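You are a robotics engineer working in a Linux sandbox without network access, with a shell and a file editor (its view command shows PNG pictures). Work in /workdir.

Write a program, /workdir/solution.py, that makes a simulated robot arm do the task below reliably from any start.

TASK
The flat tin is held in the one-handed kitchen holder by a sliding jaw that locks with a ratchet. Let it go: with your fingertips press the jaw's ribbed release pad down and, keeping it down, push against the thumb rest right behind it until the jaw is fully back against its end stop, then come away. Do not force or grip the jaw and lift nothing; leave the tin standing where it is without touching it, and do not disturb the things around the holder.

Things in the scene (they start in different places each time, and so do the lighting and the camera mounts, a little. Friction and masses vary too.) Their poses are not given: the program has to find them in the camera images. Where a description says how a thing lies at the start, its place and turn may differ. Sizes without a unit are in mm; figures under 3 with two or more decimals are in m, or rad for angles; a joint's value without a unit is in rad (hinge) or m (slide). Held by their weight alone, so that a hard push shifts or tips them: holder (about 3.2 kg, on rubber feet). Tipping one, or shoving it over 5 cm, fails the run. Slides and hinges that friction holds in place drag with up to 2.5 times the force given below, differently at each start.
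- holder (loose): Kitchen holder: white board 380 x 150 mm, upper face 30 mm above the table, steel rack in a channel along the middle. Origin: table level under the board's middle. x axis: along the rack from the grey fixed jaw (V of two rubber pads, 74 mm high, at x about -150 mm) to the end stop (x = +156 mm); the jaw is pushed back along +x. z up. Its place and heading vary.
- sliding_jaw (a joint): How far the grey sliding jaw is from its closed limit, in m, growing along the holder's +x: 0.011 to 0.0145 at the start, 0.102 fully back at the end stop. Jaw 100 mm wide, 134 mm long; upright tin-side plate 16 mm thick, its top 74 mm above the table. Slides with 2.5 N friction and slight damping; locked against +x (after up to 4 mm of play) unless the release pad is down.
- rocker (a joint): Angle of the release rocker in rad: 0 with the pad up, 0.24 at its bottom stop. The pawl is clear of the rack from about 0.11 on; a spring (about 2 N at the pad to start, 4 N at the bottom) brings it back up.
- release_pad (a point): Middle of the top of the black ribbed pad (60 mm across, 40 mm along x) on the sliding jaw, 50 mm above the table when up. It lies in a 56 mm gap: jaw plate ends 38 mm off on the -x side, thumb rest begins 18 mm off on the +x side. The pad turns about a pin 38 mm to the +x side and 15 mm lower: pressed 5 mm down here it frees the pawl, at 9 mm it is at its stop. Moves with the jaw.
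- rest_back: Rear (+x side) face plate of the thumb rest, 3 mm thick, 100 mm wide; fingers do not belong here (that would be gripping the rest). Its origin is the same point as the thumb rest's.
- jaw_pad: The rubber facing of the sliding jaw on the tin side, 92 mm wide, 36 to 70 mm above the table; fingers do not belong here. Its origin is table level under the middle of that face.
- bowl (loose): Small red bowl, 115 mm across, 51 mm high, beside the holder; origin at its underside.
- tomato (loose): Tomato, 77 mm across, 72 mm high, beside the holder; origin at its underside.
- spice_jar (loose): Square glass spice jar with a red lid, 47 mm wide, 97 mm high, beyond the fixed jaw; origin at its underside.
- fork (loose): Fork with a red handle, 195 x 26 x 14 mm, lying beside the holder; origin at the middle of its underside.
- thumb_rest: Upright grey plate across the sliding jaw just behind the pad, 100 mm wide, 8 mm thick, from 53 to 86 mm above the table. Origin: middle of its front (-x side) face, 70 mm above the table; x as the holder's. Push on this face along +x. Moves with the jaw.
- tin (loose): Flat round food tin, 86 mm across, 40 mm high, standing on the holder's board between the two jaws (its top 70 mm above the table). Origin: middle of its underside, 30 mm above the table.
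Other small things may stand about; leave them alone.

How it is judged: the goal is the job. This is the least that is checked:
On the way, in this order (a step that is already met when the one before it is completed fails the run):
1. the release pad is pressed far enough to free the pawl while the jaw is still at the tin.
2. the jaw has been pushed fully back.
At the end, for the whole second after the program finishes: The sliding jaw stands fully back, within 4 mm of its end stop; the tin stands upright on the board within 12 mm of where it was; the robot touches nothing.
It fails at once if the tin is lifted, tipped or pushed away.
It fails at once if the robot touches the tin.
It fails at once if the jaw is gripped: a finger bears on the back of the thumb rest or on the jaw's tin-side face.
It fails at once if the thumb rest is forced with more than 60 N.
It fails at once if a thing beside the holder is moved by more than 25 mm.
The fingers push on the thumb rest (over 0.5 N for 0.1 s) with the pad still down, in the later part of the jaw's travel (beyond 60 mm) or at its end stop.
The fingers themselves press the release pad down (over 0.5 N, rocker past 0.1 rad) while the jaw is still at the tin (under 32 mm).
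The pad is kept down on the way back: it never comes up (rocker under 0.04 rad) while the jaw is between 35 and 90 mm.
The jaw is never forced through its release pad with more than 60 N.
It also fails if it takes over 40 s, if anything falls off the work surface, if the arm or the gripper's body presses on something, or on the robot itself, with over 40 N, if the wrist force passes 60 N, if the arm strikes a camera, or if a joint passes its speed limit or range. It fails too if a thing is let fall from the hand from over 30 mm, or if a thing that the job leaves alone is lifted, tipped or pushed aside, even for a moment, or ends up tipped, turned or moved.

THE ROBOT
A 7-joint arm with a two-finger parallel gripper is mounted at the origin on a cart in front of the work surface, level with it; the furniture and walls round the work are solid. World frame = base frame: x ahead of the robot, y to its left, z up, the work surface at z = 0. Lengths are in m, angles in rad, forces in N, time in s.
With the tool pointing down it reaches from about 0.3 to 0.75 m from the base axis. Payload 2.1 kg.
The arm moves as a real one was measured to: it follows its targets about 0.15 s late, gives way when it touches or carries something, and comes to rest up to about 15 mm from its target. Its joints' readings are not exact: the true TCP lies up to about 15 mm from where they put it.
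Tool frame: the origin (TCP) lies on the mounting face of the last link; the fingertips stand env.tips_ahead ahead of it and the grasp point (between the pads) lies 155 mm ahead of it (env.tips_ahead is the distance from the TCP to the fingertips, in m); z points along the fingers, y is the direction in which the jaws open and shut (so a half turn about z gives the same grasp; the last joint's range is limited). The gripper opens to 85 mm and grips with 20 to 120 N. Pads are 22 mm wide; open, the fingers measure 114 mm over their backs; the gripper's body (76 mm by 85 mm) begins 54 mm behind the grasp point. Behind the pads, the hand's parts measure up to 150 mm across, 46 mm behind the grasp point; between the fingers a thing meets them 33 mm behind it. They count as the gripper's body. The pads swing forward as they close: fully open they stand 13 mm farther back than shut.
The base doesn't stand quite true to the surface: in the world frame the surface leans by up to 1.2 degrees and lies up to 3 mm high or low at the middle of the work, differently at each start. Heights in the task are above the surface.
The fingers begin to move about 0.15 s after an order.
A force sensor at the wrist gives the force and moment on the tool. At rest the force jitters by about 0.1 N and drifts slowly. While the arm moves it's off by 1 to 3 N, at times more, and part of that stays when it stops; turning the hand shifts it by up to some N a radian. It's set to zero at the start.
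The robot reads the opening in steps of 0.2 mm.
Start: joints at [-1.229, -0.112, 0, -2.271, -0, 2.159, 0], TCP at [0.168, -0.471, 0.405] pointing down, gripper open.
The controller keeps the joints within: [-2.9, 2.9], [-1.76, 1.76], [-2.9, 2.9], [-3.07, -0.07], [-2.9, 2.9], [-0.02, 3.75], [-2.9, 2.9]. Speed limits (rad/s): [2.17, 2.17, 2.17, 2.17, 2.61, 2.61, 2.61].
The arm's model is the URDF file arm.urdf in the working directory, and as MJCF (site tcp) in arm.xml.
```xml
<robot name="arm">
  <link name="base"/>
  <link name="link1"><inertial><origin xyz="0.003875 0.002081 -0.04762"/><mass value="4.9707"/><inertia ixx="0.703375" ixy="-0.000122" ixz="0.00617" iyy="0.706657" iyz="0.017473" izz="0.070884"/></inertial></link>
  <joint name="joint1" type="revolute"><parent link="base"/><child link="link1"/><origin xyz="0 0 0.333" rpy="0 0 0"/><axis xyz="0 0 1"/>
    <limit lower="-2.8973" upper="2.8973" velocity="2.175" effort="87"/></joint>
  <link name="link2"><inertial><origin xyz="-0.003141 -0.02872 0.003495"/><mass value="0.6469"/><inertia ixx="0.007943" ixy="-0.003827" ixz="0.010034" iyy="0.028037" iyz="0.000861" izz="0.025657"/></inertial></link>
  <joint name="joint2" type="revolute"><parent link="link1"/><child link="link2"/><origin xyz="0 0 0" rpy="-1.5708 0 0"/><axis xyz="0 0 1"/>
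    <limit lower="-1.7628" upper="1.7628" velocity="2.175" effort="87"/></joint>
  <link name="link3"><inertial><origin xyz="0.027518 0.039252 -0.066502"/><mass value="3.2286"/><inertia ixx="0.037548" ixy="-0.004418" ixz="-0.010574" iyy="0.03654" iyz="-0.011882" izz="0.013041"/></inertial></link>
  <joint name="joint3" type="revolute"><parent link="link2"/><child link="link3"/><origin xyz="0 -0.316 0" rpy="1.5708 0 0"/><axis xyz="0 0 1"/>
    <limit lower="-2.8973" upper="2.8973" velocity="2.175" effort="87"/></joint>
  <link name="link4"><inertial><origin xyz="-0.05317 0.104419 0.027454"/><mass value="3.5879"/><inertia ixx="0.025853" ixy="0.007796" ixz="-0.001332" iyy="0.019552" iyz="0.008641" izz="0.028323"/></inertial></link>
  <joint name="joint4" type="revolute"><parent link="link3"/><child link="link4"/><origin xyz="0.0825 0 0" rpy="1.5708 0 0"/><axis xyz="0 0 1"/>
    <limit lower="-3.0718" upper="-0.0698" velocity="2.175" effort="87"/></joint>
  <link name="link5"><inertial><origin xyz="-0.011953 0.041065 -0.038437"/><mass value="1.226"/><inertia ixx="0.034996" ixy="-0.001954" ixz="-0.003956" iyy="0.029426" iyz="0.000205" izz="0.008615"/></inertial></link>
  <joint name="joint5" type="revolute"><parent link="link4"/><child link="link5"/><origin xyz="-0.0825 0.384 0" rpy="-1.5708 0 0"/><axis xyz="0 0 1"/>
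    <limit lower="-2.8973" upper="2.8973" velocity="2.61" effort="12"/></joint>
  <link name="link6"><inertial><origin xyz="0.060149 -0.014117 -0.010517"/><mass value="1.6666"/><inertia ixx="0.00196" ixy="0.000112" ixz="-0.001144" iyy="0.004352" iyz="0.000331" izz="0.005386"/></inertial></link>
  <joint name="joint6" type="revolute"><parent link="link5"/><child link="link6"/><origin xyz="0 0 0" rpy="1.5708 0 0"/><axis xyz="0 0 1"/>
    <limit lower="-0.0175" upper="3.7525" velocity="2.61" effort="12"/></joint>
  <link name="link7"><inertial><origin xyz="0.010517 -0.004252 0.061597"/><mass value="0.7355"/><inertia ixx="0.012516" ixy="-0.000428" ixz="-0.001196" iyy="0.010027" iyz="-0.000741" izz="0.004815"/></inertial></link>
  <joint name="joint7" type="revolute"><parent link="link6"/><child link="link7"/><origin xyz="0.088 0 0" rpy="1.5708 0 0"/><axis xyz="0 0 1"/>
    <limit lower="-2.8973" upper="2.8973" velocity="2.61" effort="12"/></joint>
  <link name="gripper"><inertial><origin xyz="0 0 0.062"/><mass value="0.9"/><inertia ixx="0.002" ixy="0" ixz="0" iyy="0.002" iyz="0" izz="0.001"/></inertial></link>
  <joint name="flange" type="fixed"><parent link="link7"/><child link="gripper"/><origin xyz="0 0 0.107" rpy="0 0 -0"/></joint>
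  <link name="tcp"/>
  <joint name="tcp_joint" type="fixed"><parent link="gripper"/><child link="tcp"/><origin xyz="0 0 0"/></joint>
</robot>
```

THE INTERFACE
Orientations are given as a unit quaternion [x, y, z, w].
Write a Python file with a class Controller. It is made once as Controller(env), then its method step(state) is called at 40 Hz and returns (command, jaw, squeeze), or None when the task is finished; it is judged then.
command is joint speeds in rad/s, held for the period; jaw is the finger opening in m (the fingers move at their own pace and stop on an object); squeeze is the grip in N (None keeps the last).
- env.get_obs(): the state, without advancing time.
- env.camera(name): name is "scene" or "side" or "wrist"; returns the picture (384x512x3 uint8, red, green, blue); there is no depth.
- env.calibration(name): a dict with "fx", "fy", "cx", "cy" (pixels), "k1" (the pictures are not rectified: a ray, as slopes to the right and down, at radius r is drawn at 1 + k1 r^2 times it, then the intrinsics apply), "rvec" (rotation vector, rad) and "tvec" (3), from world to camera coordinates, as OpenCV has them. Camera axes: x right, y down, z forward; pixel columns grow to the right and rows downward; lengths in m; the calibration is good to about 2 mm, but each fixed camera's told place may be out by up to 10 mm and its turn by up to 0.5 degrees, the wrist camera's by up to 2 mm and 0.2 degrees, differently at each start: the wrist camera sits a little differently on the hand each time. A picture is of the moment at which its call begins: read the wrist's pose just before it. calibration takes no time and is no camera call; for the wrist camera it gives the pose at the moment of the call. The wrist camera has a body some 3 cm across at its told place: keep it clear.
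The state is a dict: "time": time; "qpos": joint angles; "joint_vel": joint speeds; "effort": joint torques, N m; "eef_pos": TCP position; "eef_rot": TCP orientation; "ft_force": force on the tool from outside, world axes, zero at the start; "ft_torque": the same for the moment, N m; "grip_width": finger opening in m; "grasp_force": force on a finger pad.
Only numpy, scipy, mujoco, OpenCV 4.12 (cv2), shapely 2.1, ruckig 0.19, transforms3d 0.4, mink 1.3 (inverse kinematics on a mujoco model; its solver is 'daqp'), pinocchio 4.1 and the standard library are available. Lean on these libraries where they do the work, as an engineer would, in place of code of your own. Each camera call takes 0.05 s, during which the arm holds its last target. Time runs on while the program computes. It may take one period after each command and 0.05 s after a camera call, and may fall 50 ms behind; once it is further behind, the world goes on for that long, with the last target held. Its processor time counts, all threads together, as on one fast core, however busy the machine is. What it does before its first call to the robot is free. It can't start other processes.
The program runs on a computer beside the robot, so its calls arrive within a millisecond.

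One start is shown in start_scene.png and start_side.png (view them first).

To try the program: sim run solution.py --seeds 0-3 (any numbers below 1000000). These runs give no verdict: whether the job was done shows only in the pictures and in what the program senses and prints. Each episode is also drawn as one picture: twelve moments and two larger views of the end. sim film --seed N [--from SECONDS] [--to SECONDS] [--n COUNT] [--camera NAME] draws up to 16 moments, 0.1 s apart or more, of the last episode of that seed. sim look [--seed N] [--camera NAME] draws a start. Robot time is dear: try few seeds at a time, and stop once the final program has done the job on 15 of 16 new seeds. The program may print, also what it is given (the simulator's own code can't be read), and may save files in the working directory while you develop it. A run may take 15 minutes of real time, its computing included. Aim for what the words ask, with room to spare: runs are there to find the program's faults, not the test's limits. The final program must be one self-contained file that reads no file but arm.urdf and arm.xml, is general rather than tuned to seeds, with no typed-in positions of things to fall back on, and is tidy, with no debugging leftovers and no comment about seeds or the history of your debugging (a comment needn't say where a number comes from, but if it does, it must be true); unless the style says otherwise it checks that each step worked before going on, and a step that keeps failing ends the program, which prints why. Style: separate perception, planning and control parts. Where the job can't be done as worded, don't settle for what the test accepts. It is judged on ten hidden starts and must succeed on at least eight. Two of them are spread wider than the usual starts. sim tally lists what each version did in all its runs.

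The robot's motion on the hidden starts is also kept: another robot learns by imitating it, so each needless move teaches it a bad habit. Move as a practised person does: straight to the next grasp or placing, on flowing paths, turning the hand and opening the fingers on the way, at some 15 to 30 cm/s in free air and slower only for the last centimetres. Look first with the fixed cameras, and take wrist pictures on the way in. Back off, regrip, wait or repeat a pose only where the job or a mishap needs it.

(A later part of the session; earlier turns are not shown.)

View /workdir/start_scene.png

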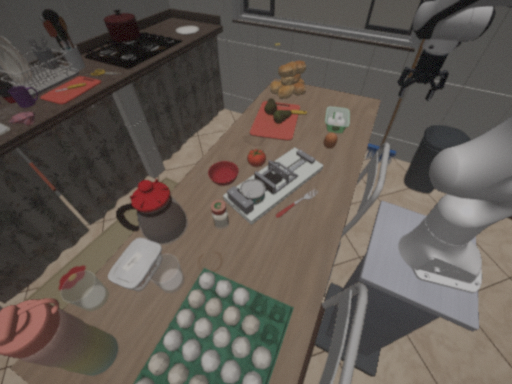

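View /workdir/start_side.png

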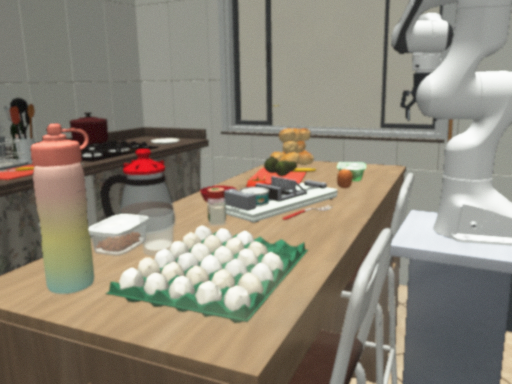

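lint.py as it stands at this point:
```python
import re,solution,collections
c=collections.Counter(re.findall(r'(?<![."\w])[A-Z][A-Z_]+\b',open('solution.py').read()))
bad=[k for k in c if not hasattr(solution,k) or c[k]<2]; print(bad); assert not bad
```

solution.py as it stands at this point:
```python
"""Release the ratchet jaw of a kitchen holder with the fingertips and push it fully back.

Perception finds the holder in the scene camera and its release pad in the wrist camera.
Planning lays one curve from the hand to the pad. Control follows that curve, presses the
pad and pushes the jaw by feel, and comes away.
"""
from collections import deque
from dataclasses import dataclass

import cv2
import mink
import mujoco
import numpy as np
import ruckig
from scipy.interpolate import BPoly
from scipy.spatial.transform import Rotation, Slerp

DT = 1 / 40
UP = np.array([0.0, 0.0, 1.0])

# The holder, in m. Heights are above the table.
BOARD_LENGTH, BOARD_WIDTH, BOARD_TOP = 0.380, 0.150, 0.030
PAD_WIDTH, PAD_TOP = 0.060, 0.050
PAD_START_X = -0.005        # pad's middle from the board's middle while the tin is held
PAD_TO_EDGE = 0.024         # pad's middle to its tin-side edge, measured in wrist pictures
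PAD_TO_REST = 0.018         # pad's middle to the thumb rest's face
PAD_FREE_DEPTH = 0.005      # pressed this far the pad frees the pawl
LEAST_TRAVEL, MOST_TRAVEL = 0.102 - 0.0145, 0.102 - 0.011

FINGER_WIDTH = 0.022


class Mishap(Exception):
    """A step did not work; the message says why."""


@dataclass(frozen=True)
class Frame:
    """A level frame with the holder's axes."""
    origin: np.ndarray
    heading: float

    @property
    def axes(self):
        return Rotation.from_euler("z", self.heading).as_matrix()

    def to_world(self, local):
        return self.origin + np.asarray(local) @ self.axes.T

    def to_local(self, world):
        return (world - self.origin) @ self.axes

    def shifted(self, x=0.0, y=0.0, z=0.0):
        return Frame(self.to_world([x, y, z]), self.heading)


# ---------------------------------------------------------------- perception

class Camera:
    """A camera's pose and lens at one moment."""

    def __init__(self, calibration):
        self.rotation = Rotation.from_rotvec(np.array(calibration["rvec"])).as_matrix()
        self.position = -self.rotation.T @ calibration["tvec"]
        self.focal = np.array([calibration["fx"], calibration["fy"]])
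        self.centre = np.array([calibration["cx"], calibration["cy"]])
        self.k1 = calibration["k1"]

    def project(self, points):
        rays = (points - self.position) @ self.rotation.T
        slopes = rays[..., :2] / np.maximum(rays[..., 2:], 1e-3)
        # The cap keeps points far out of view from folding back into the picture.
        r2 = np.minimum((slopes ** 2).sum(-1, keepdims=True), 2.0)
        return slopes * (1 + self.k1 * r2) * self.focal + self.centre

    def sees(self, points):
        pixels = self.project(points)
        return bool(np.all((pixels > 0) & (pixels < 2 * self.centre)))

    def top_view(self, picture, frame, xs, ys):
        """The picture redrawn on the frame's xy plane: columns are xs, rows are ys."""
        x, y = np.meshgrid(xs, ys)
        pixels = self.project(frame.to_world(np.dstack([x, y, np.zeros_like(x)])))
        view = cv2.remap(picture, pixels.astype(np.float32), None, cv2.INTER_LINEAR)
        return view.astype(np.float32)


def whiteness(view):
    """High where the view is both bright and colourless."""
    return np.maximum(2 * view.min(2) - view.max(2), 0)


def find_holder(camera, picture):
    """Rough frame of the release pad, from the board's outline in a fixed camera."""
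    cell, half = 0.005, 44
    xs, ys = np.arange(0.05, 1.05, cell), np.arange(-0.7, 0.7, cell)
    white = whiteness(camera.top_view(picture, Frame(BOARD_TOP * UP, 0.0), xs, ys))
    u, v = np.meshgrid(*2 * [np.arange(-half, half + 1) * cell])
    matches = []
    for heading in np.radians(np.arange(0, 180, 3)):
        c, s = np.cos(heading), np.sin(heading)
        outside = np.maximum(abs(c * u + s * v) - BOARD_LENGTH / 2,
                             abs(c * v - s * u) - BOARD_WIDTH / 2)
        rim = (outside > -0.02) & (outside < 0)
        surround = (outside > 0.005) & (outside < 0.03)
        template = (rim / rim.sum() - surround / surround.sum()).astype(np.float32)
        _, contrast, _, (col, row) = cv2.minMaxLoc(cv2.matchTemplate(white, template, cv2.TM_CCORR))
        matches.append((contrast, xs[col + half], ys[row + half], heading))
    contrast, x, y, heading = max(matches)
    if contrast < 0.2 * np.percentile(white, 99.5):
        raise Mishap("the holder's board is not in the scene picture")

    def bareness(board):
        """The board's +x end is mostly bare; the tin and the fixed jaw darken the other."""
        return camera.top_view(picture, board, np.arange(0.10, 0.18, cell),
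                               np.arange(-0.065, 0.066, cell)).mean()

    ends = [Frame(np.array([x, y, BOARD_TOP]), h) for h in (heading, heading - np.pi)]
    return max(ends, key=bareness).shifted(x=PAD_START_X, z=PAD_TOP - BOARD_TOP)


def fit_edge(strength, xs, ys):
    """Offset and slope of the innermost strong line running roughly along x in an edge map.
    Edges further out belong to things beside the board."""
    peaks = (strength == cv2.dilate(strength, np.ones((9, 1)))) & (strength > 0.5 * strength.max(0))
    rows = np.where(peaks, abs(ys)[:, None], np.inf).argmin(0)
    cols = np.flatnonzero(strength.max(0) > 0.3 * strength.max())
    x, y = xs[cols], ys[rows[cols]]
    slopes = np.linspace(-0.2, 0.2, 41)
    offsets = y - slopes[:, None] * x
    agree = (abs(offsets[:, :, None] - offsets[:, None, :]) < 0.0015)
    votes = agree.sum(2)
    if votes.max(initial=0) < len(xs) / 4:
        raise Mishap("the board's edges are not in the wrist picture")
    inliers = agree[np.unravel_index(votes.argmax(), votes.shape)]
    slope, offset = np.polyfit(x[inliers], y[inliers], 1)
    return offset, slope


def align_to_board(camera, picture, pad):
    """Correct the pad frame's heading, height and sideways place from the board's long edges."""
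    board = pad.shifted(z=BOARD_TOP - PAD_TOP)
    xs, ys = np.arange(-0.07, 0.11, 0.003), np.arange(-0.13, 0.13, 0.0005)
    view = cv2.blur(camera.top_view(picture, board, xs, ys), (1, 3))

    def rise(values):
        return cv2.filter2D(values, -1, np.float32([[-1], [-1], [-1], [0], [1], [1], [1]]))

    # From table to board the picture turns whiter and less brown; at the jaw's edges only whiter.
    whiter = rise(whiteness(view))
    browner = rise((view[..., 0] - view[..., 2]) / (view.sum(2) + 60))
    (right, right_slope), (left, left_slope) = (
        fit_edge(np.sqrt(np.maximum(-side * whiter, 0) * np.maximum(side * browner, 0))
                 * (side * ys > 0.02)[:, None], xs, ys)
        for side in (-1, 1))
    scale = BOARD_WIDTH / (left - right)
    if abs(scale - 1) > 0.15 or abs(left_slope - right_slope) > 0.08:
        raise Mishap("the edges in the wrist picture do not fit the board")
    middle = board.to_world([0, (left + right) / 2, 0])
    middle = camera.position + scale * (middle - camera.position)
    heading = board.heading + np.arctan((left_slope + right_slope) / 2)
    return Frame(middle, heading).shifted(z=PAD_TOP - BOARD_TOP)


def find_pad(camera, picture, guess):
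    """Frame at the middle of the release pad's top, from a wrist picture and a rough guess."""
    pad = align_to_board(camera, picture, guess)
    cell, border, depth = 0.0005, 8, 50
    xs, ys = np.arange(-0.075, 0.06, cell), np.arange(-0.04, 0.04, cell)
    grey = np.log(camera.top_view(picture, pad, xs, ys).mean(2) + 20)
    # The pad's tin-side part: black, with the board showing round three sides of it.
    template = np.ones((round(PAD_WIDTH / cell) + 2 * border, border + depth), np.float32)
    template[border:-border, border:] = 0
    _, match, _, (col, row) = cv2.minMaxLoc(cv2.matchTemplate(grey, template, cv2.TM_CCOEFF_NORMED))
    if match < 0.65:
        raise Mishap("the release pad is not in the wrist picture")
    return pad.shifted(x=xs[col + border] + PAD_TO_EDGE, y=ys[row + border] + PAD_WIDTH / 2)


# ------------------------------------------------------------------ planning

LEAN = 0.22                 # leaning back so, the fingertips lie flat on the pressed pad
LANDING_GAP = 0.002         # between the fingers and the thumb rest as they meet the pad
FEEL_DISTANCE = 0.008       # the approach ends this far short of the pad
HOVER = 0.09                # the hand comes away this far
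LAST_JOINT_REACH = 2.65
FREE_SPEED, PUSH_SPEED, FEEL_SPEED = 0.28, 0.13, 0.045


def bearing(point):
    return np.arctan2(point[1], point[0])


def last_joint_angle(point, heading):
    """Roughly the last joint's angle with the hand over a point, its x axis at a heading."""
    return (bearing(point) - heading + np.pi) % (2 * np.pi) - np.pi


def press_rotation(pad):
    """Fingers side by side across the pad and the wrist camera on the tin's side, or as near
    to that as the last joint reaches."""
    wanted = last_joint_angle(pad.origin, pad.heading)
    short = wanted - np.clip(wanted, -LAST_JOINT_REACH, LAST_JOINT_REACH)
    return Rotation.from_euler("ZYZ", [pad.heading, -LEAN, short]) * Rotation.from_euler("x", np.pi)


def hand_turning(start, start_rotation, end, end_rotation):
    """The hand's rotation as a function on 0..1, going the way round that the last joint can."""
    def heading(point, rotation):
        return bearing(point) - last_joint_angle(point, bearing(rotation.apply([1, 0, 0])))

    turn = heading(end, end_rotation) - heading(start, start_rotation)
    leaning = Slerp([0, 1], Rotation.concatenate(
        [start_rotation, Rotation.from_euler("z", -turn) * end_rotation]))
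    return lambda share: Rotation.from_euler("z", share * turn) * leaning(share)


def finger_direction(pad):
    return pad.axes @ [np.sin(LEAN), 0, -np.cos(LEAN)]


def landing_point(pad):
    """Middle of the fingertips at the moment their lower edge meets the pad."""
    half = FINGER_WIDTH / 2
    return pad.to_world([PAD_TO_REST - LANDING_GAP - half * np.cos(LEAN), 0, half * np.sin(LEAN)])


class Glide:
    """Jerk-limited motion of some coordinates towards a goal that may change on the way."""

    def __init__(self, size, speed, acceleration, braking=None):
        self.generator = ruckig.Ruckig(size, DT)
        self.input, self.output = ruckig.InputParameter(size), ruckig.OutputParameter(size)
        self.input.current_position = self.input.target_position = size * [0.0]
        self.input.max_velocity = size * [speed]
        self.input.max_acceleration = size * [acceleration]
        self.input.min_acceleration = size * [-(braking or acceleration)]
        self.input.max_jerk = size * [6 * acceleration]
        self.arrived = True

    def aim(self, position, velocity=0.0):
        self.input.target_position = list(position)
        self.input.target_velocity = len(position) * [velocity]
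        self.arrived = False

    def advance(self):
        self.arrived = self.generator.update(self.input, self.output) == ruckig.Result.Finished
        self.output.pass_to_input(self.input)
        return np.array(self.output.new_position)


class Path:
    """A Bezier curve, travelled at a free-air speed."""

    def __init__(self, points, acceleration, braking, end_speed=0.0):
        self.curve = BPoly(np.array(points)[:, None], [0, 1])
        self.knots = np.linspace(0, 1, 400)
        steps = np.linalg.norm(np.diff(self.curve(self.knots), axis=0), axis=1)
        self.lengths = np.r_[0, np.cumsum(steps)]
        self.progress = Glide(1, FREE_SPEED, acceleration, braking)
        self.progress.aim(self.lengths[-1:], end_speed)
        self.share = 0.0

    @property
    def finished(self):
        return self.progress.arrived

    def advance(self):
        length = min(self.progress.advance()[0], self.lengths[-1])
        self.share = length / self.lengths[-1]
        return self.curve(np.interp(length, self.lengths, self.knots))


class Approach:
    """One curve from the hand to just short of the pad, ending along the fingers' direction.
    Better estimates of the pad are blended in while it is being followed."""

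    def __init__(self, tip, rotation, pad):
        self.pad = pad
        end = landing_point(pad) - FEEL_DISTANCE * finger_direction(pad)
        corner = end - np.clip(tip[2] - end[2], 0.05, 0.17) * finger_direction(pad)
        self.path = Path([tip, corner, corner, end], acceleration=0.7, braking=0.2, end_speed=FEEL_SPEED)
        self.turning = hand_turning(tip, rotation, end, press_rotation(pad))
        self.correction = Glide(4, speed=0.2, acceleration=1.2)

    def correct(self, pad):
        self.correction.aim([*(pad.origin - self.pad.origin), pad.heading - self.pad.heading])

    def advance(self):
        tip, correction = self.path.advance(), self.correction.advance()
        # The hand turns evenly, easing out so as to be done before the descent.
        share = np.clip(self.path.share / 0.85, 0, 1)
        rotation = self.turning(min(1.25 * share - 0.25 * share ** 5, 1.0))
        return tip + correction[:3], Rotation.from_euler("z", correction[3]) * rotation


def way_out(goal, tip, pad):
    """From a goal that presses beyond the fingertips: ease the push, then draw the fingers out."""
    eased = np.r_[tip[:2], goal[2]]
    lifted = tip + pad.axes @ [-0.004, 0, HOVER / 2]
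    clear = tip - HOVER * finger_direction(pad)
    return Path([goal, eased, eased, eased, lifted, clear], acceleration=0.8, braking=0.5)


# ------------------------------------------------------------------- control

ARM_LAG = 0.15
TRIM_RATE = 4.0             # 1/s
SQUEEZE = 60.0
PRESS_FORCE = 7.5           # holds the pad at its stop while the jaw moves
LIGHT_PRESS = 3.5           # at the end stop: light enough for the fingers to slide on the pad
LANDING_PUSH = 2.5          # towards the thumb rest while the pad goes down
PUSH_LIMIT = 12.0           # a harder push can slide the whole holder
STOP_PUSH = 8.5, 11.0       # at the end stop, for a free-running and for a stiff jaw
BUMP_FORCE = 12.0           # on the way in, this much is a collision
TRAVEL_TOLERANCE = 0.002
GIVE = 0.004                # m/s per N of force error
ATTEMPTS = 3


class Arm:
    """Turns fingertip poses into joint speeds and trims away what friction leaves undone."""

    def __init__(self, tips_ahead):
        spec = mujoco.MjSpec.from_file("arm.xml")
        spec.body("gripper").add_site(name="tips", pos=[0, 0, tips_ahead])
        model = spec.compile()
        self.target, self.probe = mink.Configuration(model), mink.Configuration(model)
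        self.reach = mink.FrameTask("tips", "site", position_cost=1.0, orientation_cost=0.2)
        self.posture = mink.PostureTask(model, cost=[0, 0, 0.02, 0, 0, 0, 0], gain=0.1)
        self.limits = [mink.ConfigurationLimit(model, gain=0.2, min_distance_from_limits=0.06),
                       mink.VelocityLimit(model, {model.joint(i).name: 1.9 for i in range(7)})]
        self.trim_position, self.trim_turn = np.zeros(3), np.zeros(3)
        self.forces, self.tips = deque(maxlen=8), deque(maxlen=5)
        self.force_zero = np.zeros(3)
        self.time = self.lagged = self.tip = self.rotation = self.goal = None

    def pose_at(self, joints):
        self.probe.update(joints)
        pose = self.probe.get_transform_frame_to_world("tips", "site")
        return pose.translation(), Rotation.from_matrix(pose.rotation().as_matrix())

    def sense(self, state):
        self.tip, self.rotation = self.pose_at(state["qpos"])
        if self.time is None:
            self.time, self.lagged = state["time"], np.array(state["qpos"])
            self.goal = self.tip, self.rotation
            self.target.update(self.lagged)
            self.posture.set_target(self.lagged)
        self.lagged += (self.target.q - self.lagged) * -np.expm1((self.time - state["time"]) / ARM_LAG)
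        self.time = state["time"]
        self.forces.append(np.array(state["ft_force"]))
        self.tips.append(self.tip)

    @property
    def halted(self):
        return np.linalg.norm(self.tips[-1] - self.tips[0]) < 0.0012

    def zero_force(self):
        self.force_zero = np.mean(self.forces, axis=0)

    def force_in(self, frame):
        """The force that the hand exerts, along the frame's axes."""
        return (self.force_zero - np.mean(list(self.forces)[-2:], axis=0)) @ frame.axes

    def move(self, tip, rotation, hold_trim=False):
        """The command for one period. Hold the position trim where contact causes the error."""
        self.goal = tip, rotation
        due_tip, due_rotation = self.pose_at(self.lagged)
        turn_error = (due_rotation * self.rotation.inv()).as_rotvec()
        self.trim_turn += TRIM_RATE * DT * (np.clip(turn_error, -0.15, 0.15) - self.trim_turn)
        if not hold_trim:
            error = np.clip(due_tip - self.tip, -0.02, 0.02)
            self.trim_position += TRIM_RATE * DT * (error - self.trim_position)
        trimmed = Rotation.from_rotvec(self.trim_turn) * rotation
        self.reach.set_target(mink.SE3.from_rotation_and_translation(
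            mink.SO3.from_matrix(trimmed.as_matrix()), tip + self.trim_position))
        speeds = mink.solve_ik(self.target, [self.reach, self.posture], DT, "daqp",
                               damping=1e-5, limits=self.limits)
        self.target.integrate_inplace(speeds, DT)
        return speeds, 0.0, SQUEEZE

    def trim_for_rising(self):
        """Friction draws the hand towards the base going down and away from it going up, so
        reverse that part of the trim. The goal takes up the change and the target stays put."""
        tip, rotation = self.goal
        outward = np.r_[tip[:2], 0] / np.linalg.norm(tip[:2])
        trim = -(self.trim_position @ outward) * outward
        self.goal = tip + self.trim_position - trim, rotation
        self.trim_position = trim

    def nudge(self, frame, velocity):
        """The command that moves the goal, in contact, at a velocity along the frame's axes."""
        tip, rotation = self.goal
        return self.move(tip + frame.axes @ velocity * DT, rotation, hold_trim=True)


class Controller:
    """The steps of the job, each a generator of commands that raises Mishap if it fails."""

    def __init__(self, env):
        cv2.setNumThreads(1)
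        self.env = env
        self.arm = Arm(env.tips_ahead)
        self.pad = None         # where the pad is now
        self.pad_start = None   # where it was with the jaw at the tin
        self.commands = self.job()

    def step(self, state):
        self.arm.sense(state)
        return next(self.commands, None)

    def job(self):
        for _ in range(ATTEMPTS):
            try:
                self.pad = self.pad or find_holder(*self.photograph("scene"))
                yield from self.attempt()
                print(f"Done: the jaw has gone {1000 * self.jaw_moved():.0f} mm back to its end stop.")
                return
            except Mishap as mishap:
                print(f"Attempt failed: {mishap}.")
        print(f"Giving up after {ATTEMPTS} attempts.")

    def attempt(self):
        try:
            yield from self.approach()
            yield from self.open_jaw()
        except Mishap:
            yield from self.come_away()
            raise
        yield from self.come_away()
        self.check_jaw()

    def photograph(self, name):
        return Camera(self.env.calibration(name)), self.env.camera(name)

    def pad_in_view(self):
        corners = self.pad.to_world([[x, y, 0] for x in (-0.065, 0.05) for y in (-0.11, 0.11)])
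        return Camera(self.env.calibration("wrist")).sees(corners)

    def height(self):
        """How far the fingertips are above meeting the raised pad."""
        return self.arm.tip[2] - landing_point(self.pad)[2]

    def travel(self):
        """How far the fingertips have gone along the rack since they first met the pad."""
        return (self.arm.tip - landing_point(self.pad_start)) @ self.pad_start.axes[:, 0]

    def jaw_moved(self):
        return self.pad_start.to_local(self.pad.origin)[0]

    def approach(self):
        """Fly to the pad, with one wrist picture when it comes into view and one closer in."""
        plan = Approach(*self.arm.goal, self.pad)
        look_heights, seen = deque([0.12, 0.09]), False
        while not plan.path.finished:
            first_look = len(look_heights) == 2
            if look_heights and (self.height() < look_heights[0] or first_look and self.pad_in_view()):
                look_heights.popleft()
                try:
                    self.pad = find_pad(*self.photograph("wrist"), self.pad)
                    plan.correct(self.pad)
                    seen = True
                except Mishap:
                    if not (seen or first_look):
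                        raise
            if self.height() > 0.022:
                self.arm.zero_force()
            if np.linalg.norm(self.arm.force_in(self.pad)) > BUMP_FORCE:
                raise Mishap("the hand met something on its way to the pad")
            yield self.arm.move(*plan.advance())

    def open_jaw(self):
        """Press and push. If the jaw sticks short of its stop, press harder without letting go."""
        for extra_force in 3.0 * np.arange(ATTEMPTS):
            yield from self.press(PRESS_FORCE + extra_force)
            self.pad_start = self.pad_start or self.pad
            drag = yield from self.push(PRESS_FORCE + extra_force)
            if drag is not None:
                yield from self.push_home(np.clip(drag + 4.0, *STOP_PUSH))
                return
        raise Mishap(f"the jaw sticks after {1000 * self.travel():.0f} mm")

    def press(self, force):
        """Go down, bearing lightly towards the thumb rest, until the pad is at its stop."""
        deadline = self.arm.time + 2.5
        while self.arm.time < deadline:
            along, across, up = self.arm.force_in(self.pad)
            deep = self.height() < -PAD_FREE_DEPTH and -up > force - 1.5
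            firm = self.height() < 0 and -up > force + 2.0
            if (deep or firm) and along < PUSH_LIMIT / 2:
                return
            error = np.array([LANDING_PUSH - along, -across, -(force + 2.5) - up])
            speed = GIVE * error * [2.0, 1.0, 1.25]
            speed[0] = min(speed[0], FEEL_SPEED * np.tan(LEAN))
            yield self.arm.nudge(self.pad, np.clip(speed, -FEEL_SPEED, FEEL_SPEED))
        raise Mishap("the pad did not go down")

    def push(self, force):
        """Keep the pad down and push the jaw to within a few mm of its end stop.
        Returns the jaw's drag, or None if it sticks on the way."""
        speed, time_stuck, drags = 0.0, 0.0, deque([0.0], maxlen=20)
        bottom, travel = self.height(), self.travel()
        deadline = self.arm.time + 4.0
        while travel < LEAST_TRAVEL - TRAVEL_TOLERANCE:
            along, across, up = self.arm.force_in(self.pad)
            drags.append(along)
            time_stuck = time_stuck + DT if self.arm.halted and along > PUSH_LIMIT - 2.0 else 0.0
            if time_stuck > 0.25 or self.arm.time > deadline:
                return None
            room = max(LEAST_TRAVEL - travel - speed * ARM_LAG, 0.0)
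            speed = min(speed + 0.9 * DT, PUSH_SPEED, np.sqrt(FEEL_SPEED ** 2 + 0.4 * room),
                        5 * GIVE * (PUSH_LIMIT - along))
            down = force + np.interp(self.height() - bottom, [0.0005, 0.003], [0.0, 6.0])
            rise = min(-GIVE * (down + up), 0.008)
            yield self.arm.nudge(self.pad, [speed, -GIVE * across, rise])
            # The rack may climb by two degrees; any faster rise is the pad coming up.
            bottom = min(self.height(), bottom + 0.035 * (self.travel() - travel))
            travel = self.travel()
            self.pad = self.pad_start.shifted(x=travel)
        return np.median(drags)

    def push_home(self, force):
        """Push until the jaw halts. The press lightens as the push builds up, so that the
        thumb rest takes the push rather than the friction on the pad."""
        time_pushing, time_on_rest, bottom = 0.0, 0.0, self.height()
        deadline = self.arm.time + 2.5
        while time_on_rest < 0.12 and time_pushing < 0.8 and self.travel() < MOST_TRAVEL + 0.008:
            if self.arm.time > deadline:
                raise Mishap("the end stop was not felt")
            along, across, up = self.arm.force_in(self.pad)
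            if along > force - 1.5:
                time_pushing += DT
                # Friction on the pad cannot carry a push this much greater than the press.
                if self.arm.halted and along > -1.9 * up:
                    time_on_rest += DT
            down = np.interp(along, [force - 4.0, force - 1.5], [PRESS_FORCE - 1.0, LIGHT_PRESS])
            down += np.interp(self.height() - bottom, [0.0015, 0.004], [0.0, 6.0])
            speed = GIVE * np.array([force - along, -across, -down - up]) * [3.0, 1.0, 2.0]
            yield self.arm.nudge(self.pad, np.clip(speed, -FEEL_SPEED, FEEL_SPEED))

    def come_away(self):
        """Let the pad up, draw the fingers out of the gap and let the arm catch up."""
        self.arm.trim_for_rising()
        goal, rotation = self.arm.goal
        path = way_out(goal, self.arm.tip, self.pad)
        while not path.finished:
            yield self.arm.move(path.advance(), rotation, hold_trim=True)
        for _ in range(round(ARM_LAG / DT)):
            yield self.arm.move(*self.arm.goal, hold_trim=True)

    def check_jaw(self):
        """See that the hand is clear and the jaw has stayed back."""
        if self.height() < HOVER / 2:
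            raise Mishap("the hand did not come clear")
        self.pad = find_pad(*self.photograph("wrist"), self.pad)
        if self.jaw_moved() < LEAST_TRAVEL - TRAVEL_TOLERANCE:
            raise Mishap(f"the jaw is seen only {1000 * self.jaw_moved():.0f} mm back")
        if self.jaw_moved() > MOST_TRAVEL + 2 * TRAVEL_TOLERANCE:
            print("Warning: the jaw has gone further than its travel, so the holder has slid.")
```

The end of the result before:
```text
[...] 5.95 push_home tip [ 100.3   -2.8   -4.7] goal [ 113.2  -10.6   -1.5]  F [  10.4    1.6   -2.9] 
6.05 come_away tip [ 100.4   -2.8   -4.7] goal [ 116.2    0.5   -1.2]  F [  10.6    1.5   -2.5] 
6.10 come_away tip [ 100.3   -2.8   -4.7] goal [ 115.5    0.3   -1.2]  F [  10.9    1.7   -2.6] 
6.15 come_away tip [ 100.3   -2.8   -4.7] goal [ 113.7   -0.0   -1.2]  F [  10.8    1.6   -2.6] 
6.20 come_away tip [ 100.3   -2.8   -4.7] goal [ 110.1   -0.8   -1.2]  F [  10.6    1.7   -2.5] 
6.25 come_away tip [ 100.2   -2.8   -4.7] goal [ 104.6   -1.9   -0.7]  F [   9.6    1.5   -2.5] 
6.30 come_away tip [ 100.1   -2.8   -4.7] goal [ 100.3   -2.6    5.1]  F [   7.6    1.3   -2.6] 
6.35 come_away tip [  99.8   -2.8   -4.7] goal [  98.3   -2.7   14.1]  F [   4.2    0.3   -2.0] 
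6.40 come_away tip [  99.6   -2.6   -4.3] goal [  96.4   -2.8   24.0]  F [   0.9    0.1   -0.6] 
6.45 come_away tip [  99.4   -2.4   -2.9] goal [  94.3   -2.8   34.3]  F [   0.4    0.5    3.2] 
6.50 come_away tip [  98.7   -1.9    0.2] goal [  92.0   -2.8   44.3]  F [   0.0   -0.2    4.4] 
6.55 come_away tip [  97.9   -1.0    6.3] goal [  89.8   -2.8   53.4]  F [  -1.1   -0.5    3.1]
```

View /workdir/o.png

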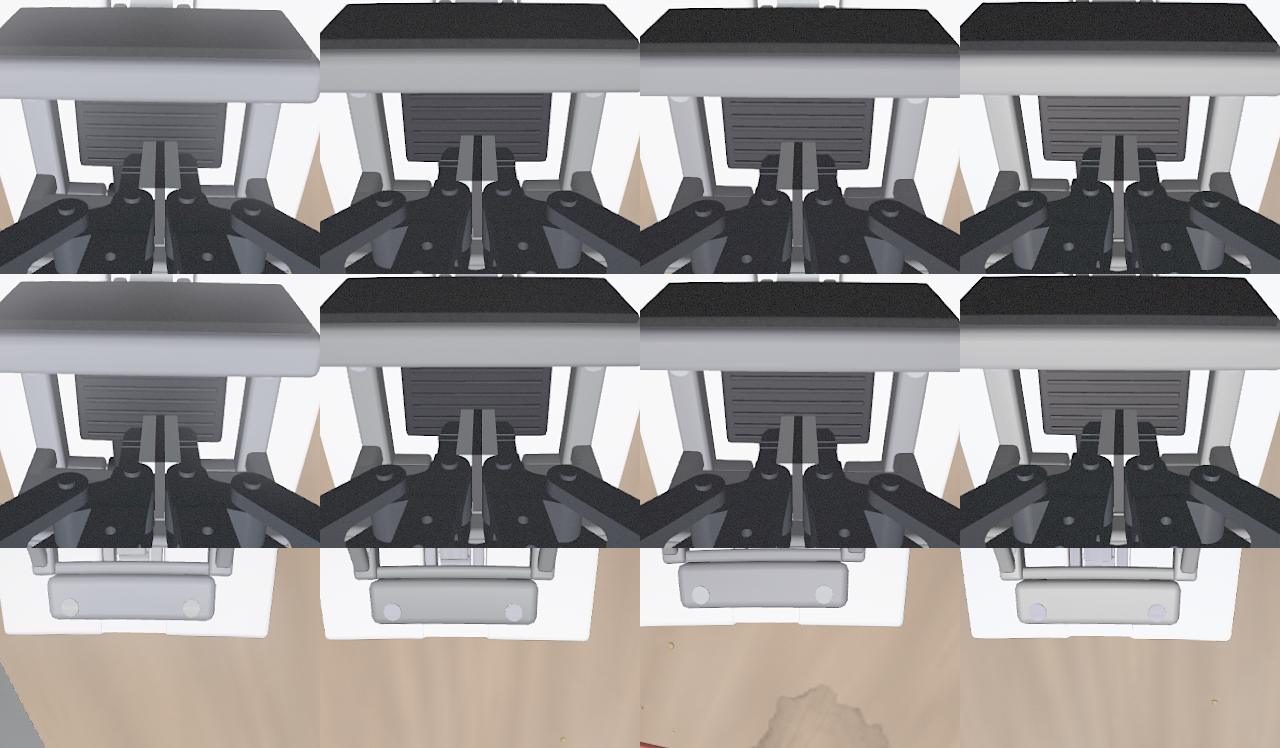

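```bash
cd /workdir; sed -i 's/^LIGHT_PRESS = 3.5/LIGHT_PRESS = 3.0/; s/\[0.0015, 0.004\], \[0.0, 6.0\]/[0.002, 0.004], [0.0, 6.0]/' solution.py; python lint.py && sim run solution.py --seeds 200-215 > final.txt; grep -v 'printed:\|drawn' final.txt; cat > fin.py <<'E'
import cv2,glob,re,subprocess,numpy as np
T=re.findall(r'seed (\d+): ran \(([\d.]+)',open('final.txt').read()); A=[];B=[]
for s,t in T:
    A.append(cv2.resize(cv2.imread(glob.glob('pics/film_*_%s.png'%s)[-1])[675:],(680,255),interpolation=cv2.INTER_AREA))
    t=float(t)-2.45
    o=subprocess.run(f'sim film --seed {s} --from {t:.2f} --to {t+.1:.2f} --n 2 --camera wrist',shell=True,capture_output=True,text=True).stdout
    i=cv2.imread(o.split()[-1]); h=i.shape[0]; w=h*4//3; i=i[int(h*.42):int(h*.85),int(w*.25):int(w*.75)]
    B.append(cv2.resize((255*(i/255)**.55).astype(np.uint8),(480,310),interpolation=cv2.INTER_CUBIC))
A+=[A[0]*0]*2
cv2.imwrite('e0.png',np.vstack([np.hstack(A[i:i+3]) for i in range(0,18,3)])); cv2.imwrite('e1.png',np.vstack([np.hstack(B[i:i+4]) for i in range(0,16,4)]))
E
python fin.py
```

View /workdir/e0.png

View /workdir/e1.png

```text
[]
seed 200: ran (8.25 s)
  peaks (forces smoothed over 0.04 s; joint_speed as a share of its limit): {'wrist_N': 16.79, 'joint_speed': 0.53}
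    Done: the jaw has gone 89 mm back to its end stop.
seed 201: ran (8.45 s)
  peaks (forces smoothed over 0.04 s; joint_speed as a share of its limit): {'wrist_N': 14.32, 'joint_speed': 0.4}
    Done: the jaw has gone 90 mm back to its end stop.
seed 202: ran (8.3 s)
  peaks (forces smoothed over 0.04 s; joint_speed as a share of its limit): {'wrist_N': 14.02, 'joint_speed': 0.4}
    Done: the jaw has gone 91 mm back to its end stop.
seed 203: ran (8.25 s)
  peaks (forces smoothed over 0.04 s; joint_speed as a share of its limit): {'wrist_N': 15.41, 'joint_speed': 0.48}
    Done: the jaw has gone 90 mm back to its end stop.
seed 204: ran (8.12 s)
  peaks (forces smoothed over 0.04 s; joint_speed as a share of its limit): {'wrist_N': 17.85, 'joint_speed': 0.51}
    Done: the jaw has gone 92 mm back to its end stop.
seed 205: ran (8.27 s)
  peaks (forces smoothed over 0.04 s; joint_speed as a share of its limit): {'wrist_N': 16.15, 'joint_speed': 0.48}
    Done: the jaw has gone 90 mm back to its end stop.
seed 206: ran (8.42 s)
  peaks (forces smoothed over 0.04 s; joint_speed as a share of its limit): {'wrist_N': 15.7, 'joint_speed': 0.42}
    Done: the jaw has gone 89 mm back to its end stop.
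seed 207: ran (7.9 s)
  peaks (forces smoothed over 0.04 s; joint_speed as a share of its limit): {'wrist_N': 18.09, 'joint_speed': 0.55}
    Done: the jaw has gone 88 mm back to its end stop.
seed 208: ran (8.15 s)
  peaks (forces smoothed over 0.04 s; joint_speed as a share of its limit): {'wrist_N': 17.47, 'joint_speed': 0.34}
    Done: the jaw has gone 89 mm back to its end stop.
seed 209: ran (8.22 s)
  peaks (forces smoothed over 0.04 s; joint_speed as a share of its limit): {'wrist_N': 15.68, 'joint_speed': 0.49}
    Done: the jaw has gone 91 mm back to its end stop.
seed 210: ran (8.25 s)
  peaks (forces smoothed over 0.04 s; joint_speed as a share of its limit): {'wrist_N': 17.36, 'joint_speed': 0.46}
    Done: the jaw has gone 92 mm back to its end stop.
seed 211: ran (8.42 s)
  peaks (forces smoothed over 0.04 s; joint_speed as a share of its limit): {'wrist_N': 17.3, 'joint_speed': 0.39}
    Done: the jaw has gone 91 mm back to its end stop.
seed 212: ran (8.05 s)
  peaks (forces smoothed over 0.04 s; joint_speed as a share of its limit): {'wrist_N': 18.57, 'joint_speed': 0.35}
    Done: the jaw has gone 91 mm back to its end stop.
seed 213: ran (8.02 s)
  peaks (forces smoothed over 0.04 s; joint_speed as a share of its limit): {'wrist_N': 16.3, 'joint_speed': 0.51}
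    Done: the jaw has gone 90 mm back to its end stop.
seed 214: ran (8.05 s)
  peaks (forces smoothed over 0.04 s; joint_speed as a share of its limit): {'wrist_N': 15.65, 'joint_speed': 0.36}
    Done: the jaw has gone 90 mm back to its end stop.
seed 215: ran (8.07 s)
  peaks (forces smoothed over 0.04 s; joint_speed as a share of its limit): {'wrist_N': 15.27, 'joint_speed': 0.36}
    Done: the jaw has gone 90 mm back to its end stop.
16 run
```

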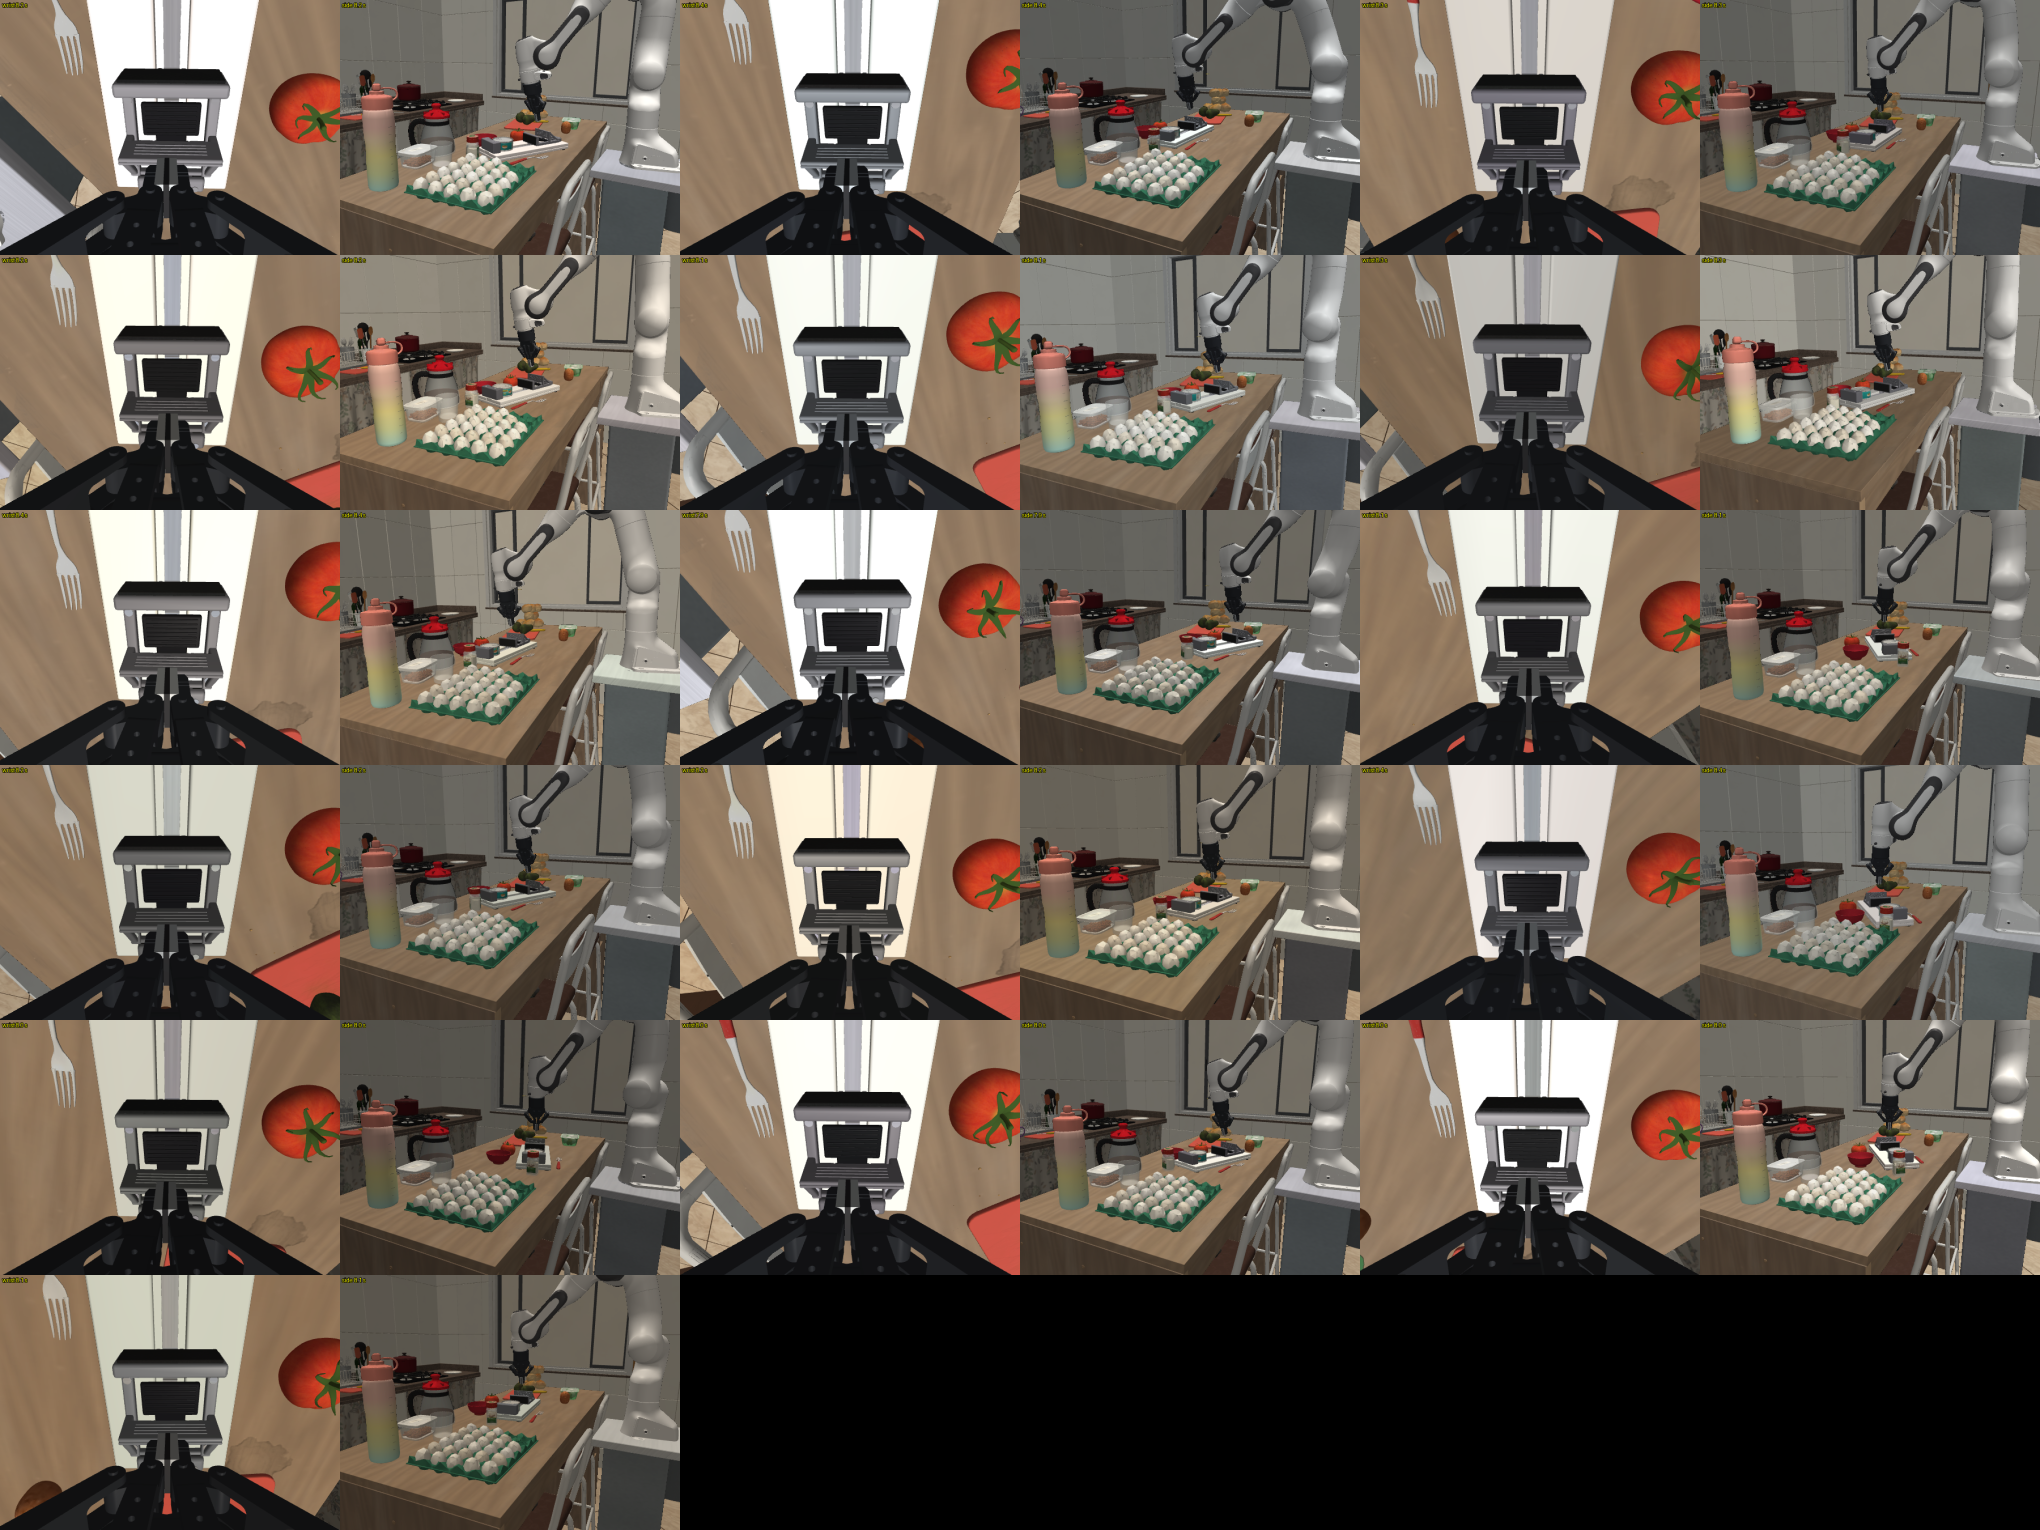

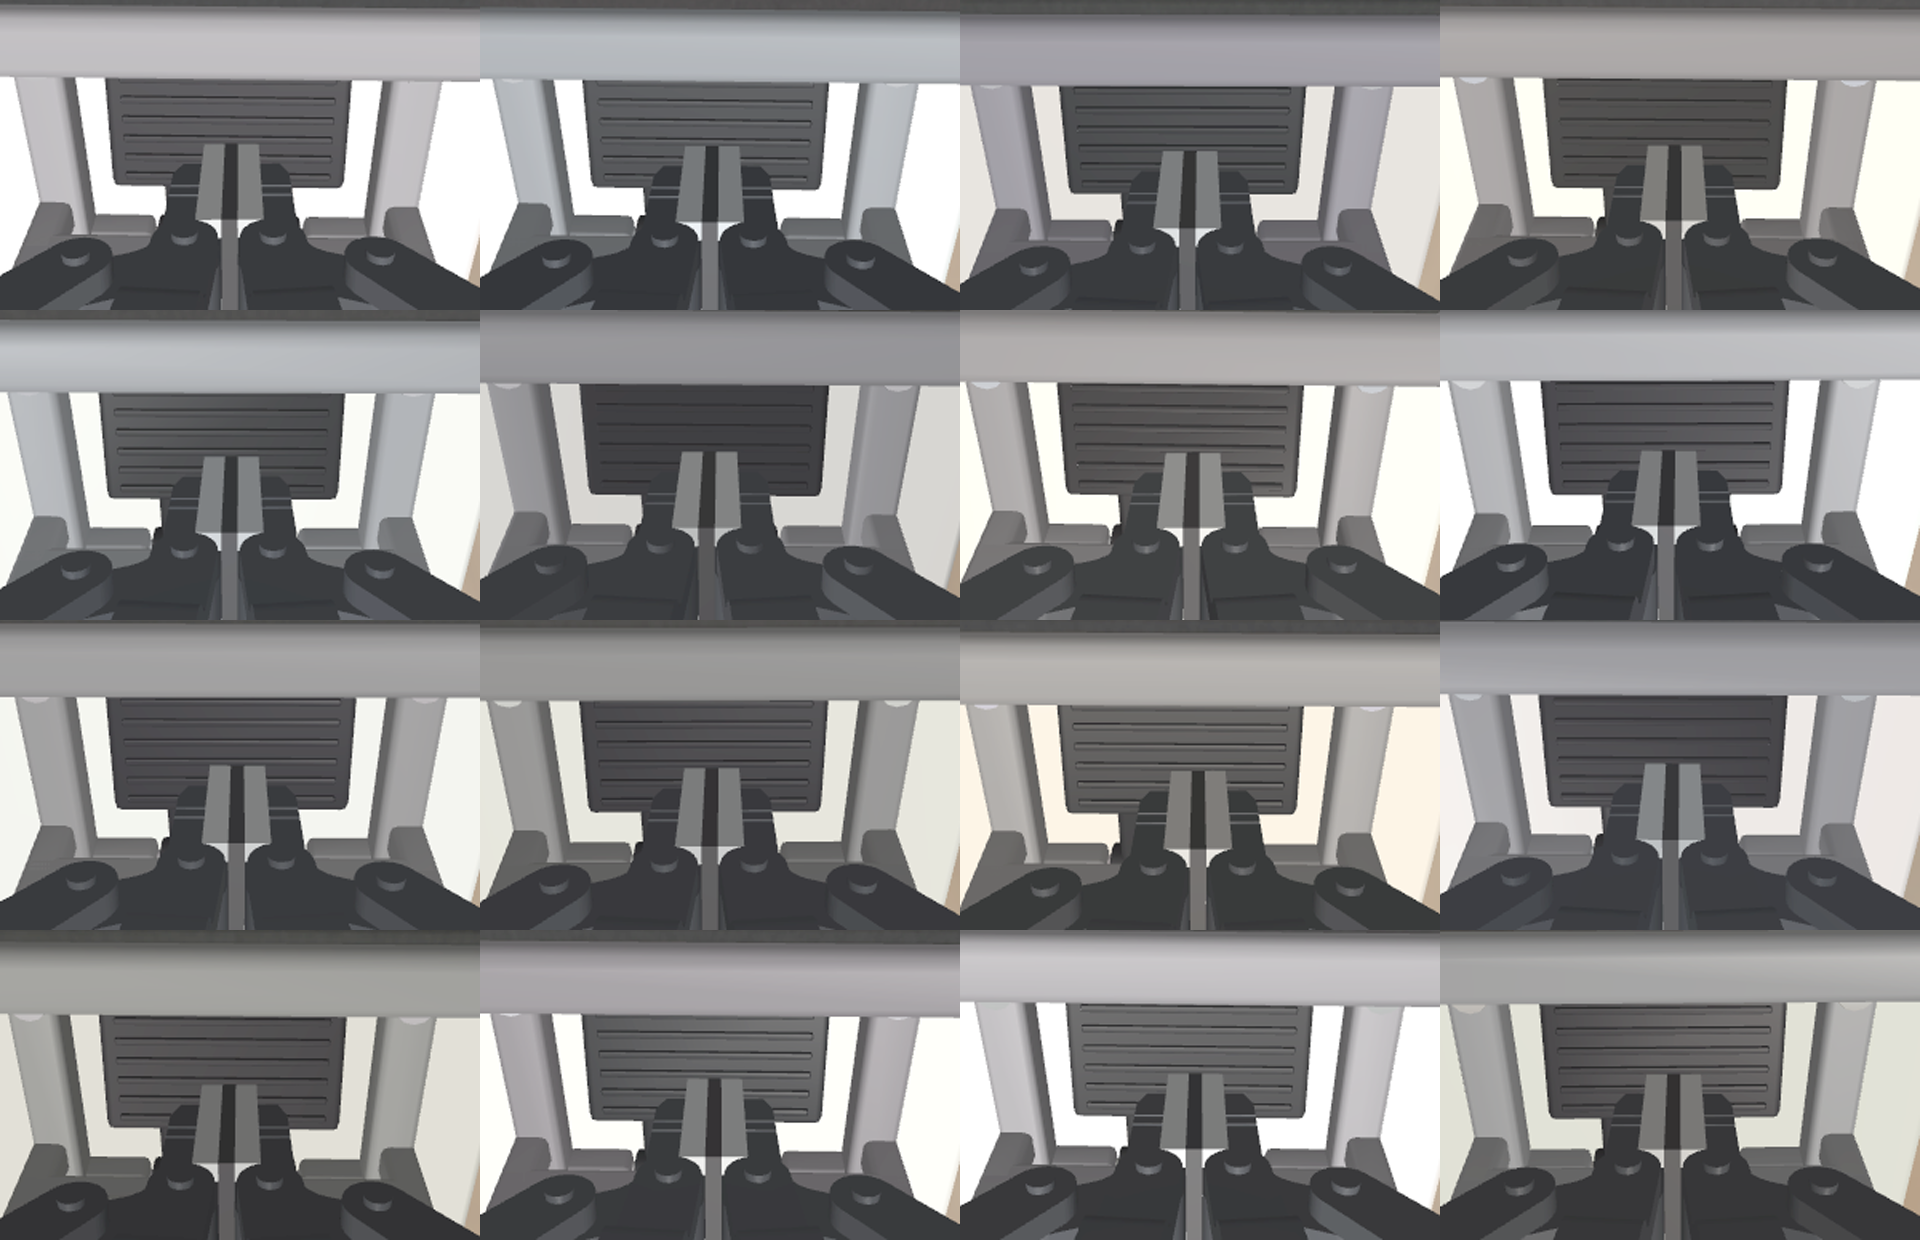

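```bash
cd /workdir; sim tally; grep -n -i 'seed\|pickle\|open(\|debug\|print(' solution.py; sed -n '1,35p' solution.py; sed -n '/^ARM_LAG/,/^ATTEMPTS/p' solution.py; mkdir -p dev; mv data old runs keep dev/; for f in *.py *.sh *.txt o.png e?.png m_*.png; do [ $f = solution.py ] || mv $f dev/; done; ls
```

```text
version 1, dump.py: 12 runs, on seeds 0-11; peak wrist force 0 N, highest fall 0 mm, largest shift of a thing to be left alone 0 mm
version 2, fly.py: 3 runs, on seeds 0-2; peak wrist force 3 N, highest fall 0 mm, largest shift of a thing to be left alone 0 mm
version 3, dbg.py: 2 runs, on seeds 0-1; peak wrist force 18 N, highest fall 0 mm, largest shift of a thing to be left alone 0 mm
version 4, dbg.py: 6 runs, on seeds 2-7; peak wrist force 19 N, highest fall 0 mm, largest shift of a thing to be left alone 4 mm
version 5, dbg.py: 1 runs, on seeds 8; peak wrist force 19 N, highest fall 0 mm, largest shift of a thing to be left alone 0 mm
version 6, dbg.py: 1 runs, on seeds 9; peak wrist force 18 N, highest fall 0 mm, largest shift of a thing to be left alone 2 mm
version 7, dbg.py: 2 runs, on seeds 10-11; peak wrist force 17 N, highest fall 0 mm, largest shift of a thing to be left alone 0 mm
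version 8, solution.py: 16 runs, on seeds 100-115; peak wrist force 20 N, highest fall 0 mm, largest shift of a thing to be left alone 12 mm
version 9, dbg.py: 3 runs, on seeds 101,103,115; peak wrist force 18 N, highest fall 0 mm, largest shift of a thing to be left alone 12 mm
version 10, dbg.py: 4 runs, on seeds 5,101,103,115; peak wrist force 10 N, highest fall 0 mm, largest shift of a thing to be left alone 0 mm
version 11, dbg.py: 4 runs, on seeds 5,101,103,115; peak wrist force 16 N, highest fall 0 mm, largest shift of a thing to be left alone 0 mm
version 12, solution.py as it stands: 16 runs, on seeds 200-215; peak wrist force 19 N, highest fall 0 mm, largest shift of a thing to be left alone 0 mm
418:                print(f"Done: the jaw has gone {1000 * self.jaw_moved():.0f} mm back to its end stop.")
421:                print(f"Attempt failed: {mishap}.")
422:        print(f"Giving up after {ATTEMPTS} attempts.")
560:            print("Warning: the jaw has gone further than its travel, so the holder has slid.")
"""Release the ratchet jaw of a kitchen holder with the fingertips and push it fully back.

Perception finds the holder in the scene camera and its release pad in the wrist camera.
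Planning lays one curve from the hand to the pad. Control follows that curve, presses the
pad and pushes the jaw by feel, and comes away.
"""
from collections import deque
from dataclasses import dataclass

import cv2
import mink
import mujoco
import numpy as np
import ruckig
from scipy.interpolate import BPoly
from scipy.spatial.transform import Rotation, Slerp

DT = 1 / 40
UP = np.array([0.0, 0.0, 1.0])

# The holder, in m. Heights are above the table.
BOARD_LENGTH, BOARD_WIDTH, BOARD_TOP = 0.380, 0.150, 0.030
PAD_WIDTH, PAD_TOP = 0.060, 0.050
PAD_START_X = -0.005        # pad's middle from the board's middle while the tin is held
PAD_TO_EDGE = 0.024         # pad's middle to its tin-side edge, measured in wrist pictures
PAD_TO_REST = 0.018         # pad's middle to the thumb rest's face
PAD_FREE_DEPTH = 0.005      # pressed this far the pad frees the pawl
LEAST_TRAVEL, MOST_TRAVEL = 0.102 - 0.0145, 0.102 - 0.011

FINGER_WIDTH = 0.022


class Mishap(Exception):
    """A step did not work; the message says why."""

ARM_LAG = 0.15
TRIM_RATE = 4.0             # 1/s
SQUEEZE = 60.0
PRESS_FORCE = 7.5           # holds the pad at its stop while the jaw moves
LIGHT_PRESS = 3.0           # at the end stop: light enough for the fingers to slide on the pad
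LANDING_PUSH = 2.5          # towards the thumb rest while the pad goes down
PUSH_LIMIT = 12.0           # a harder push can slide the whole holder
STOP_PUSH = 8.5, 11.0       # at the end stop, for a free-running and for a stiff jaw
BUMP_FORCE = 12.0           # on the way in, this much is a collision
TRAVEL_TOLERANCE = 0.002
GIVE = 0.004                # m/s per N of force error
ATTEMPTS = 3
arm.urdf
arm.xml
dev
pics
solution.py
start_scene.png
start_side.png
```

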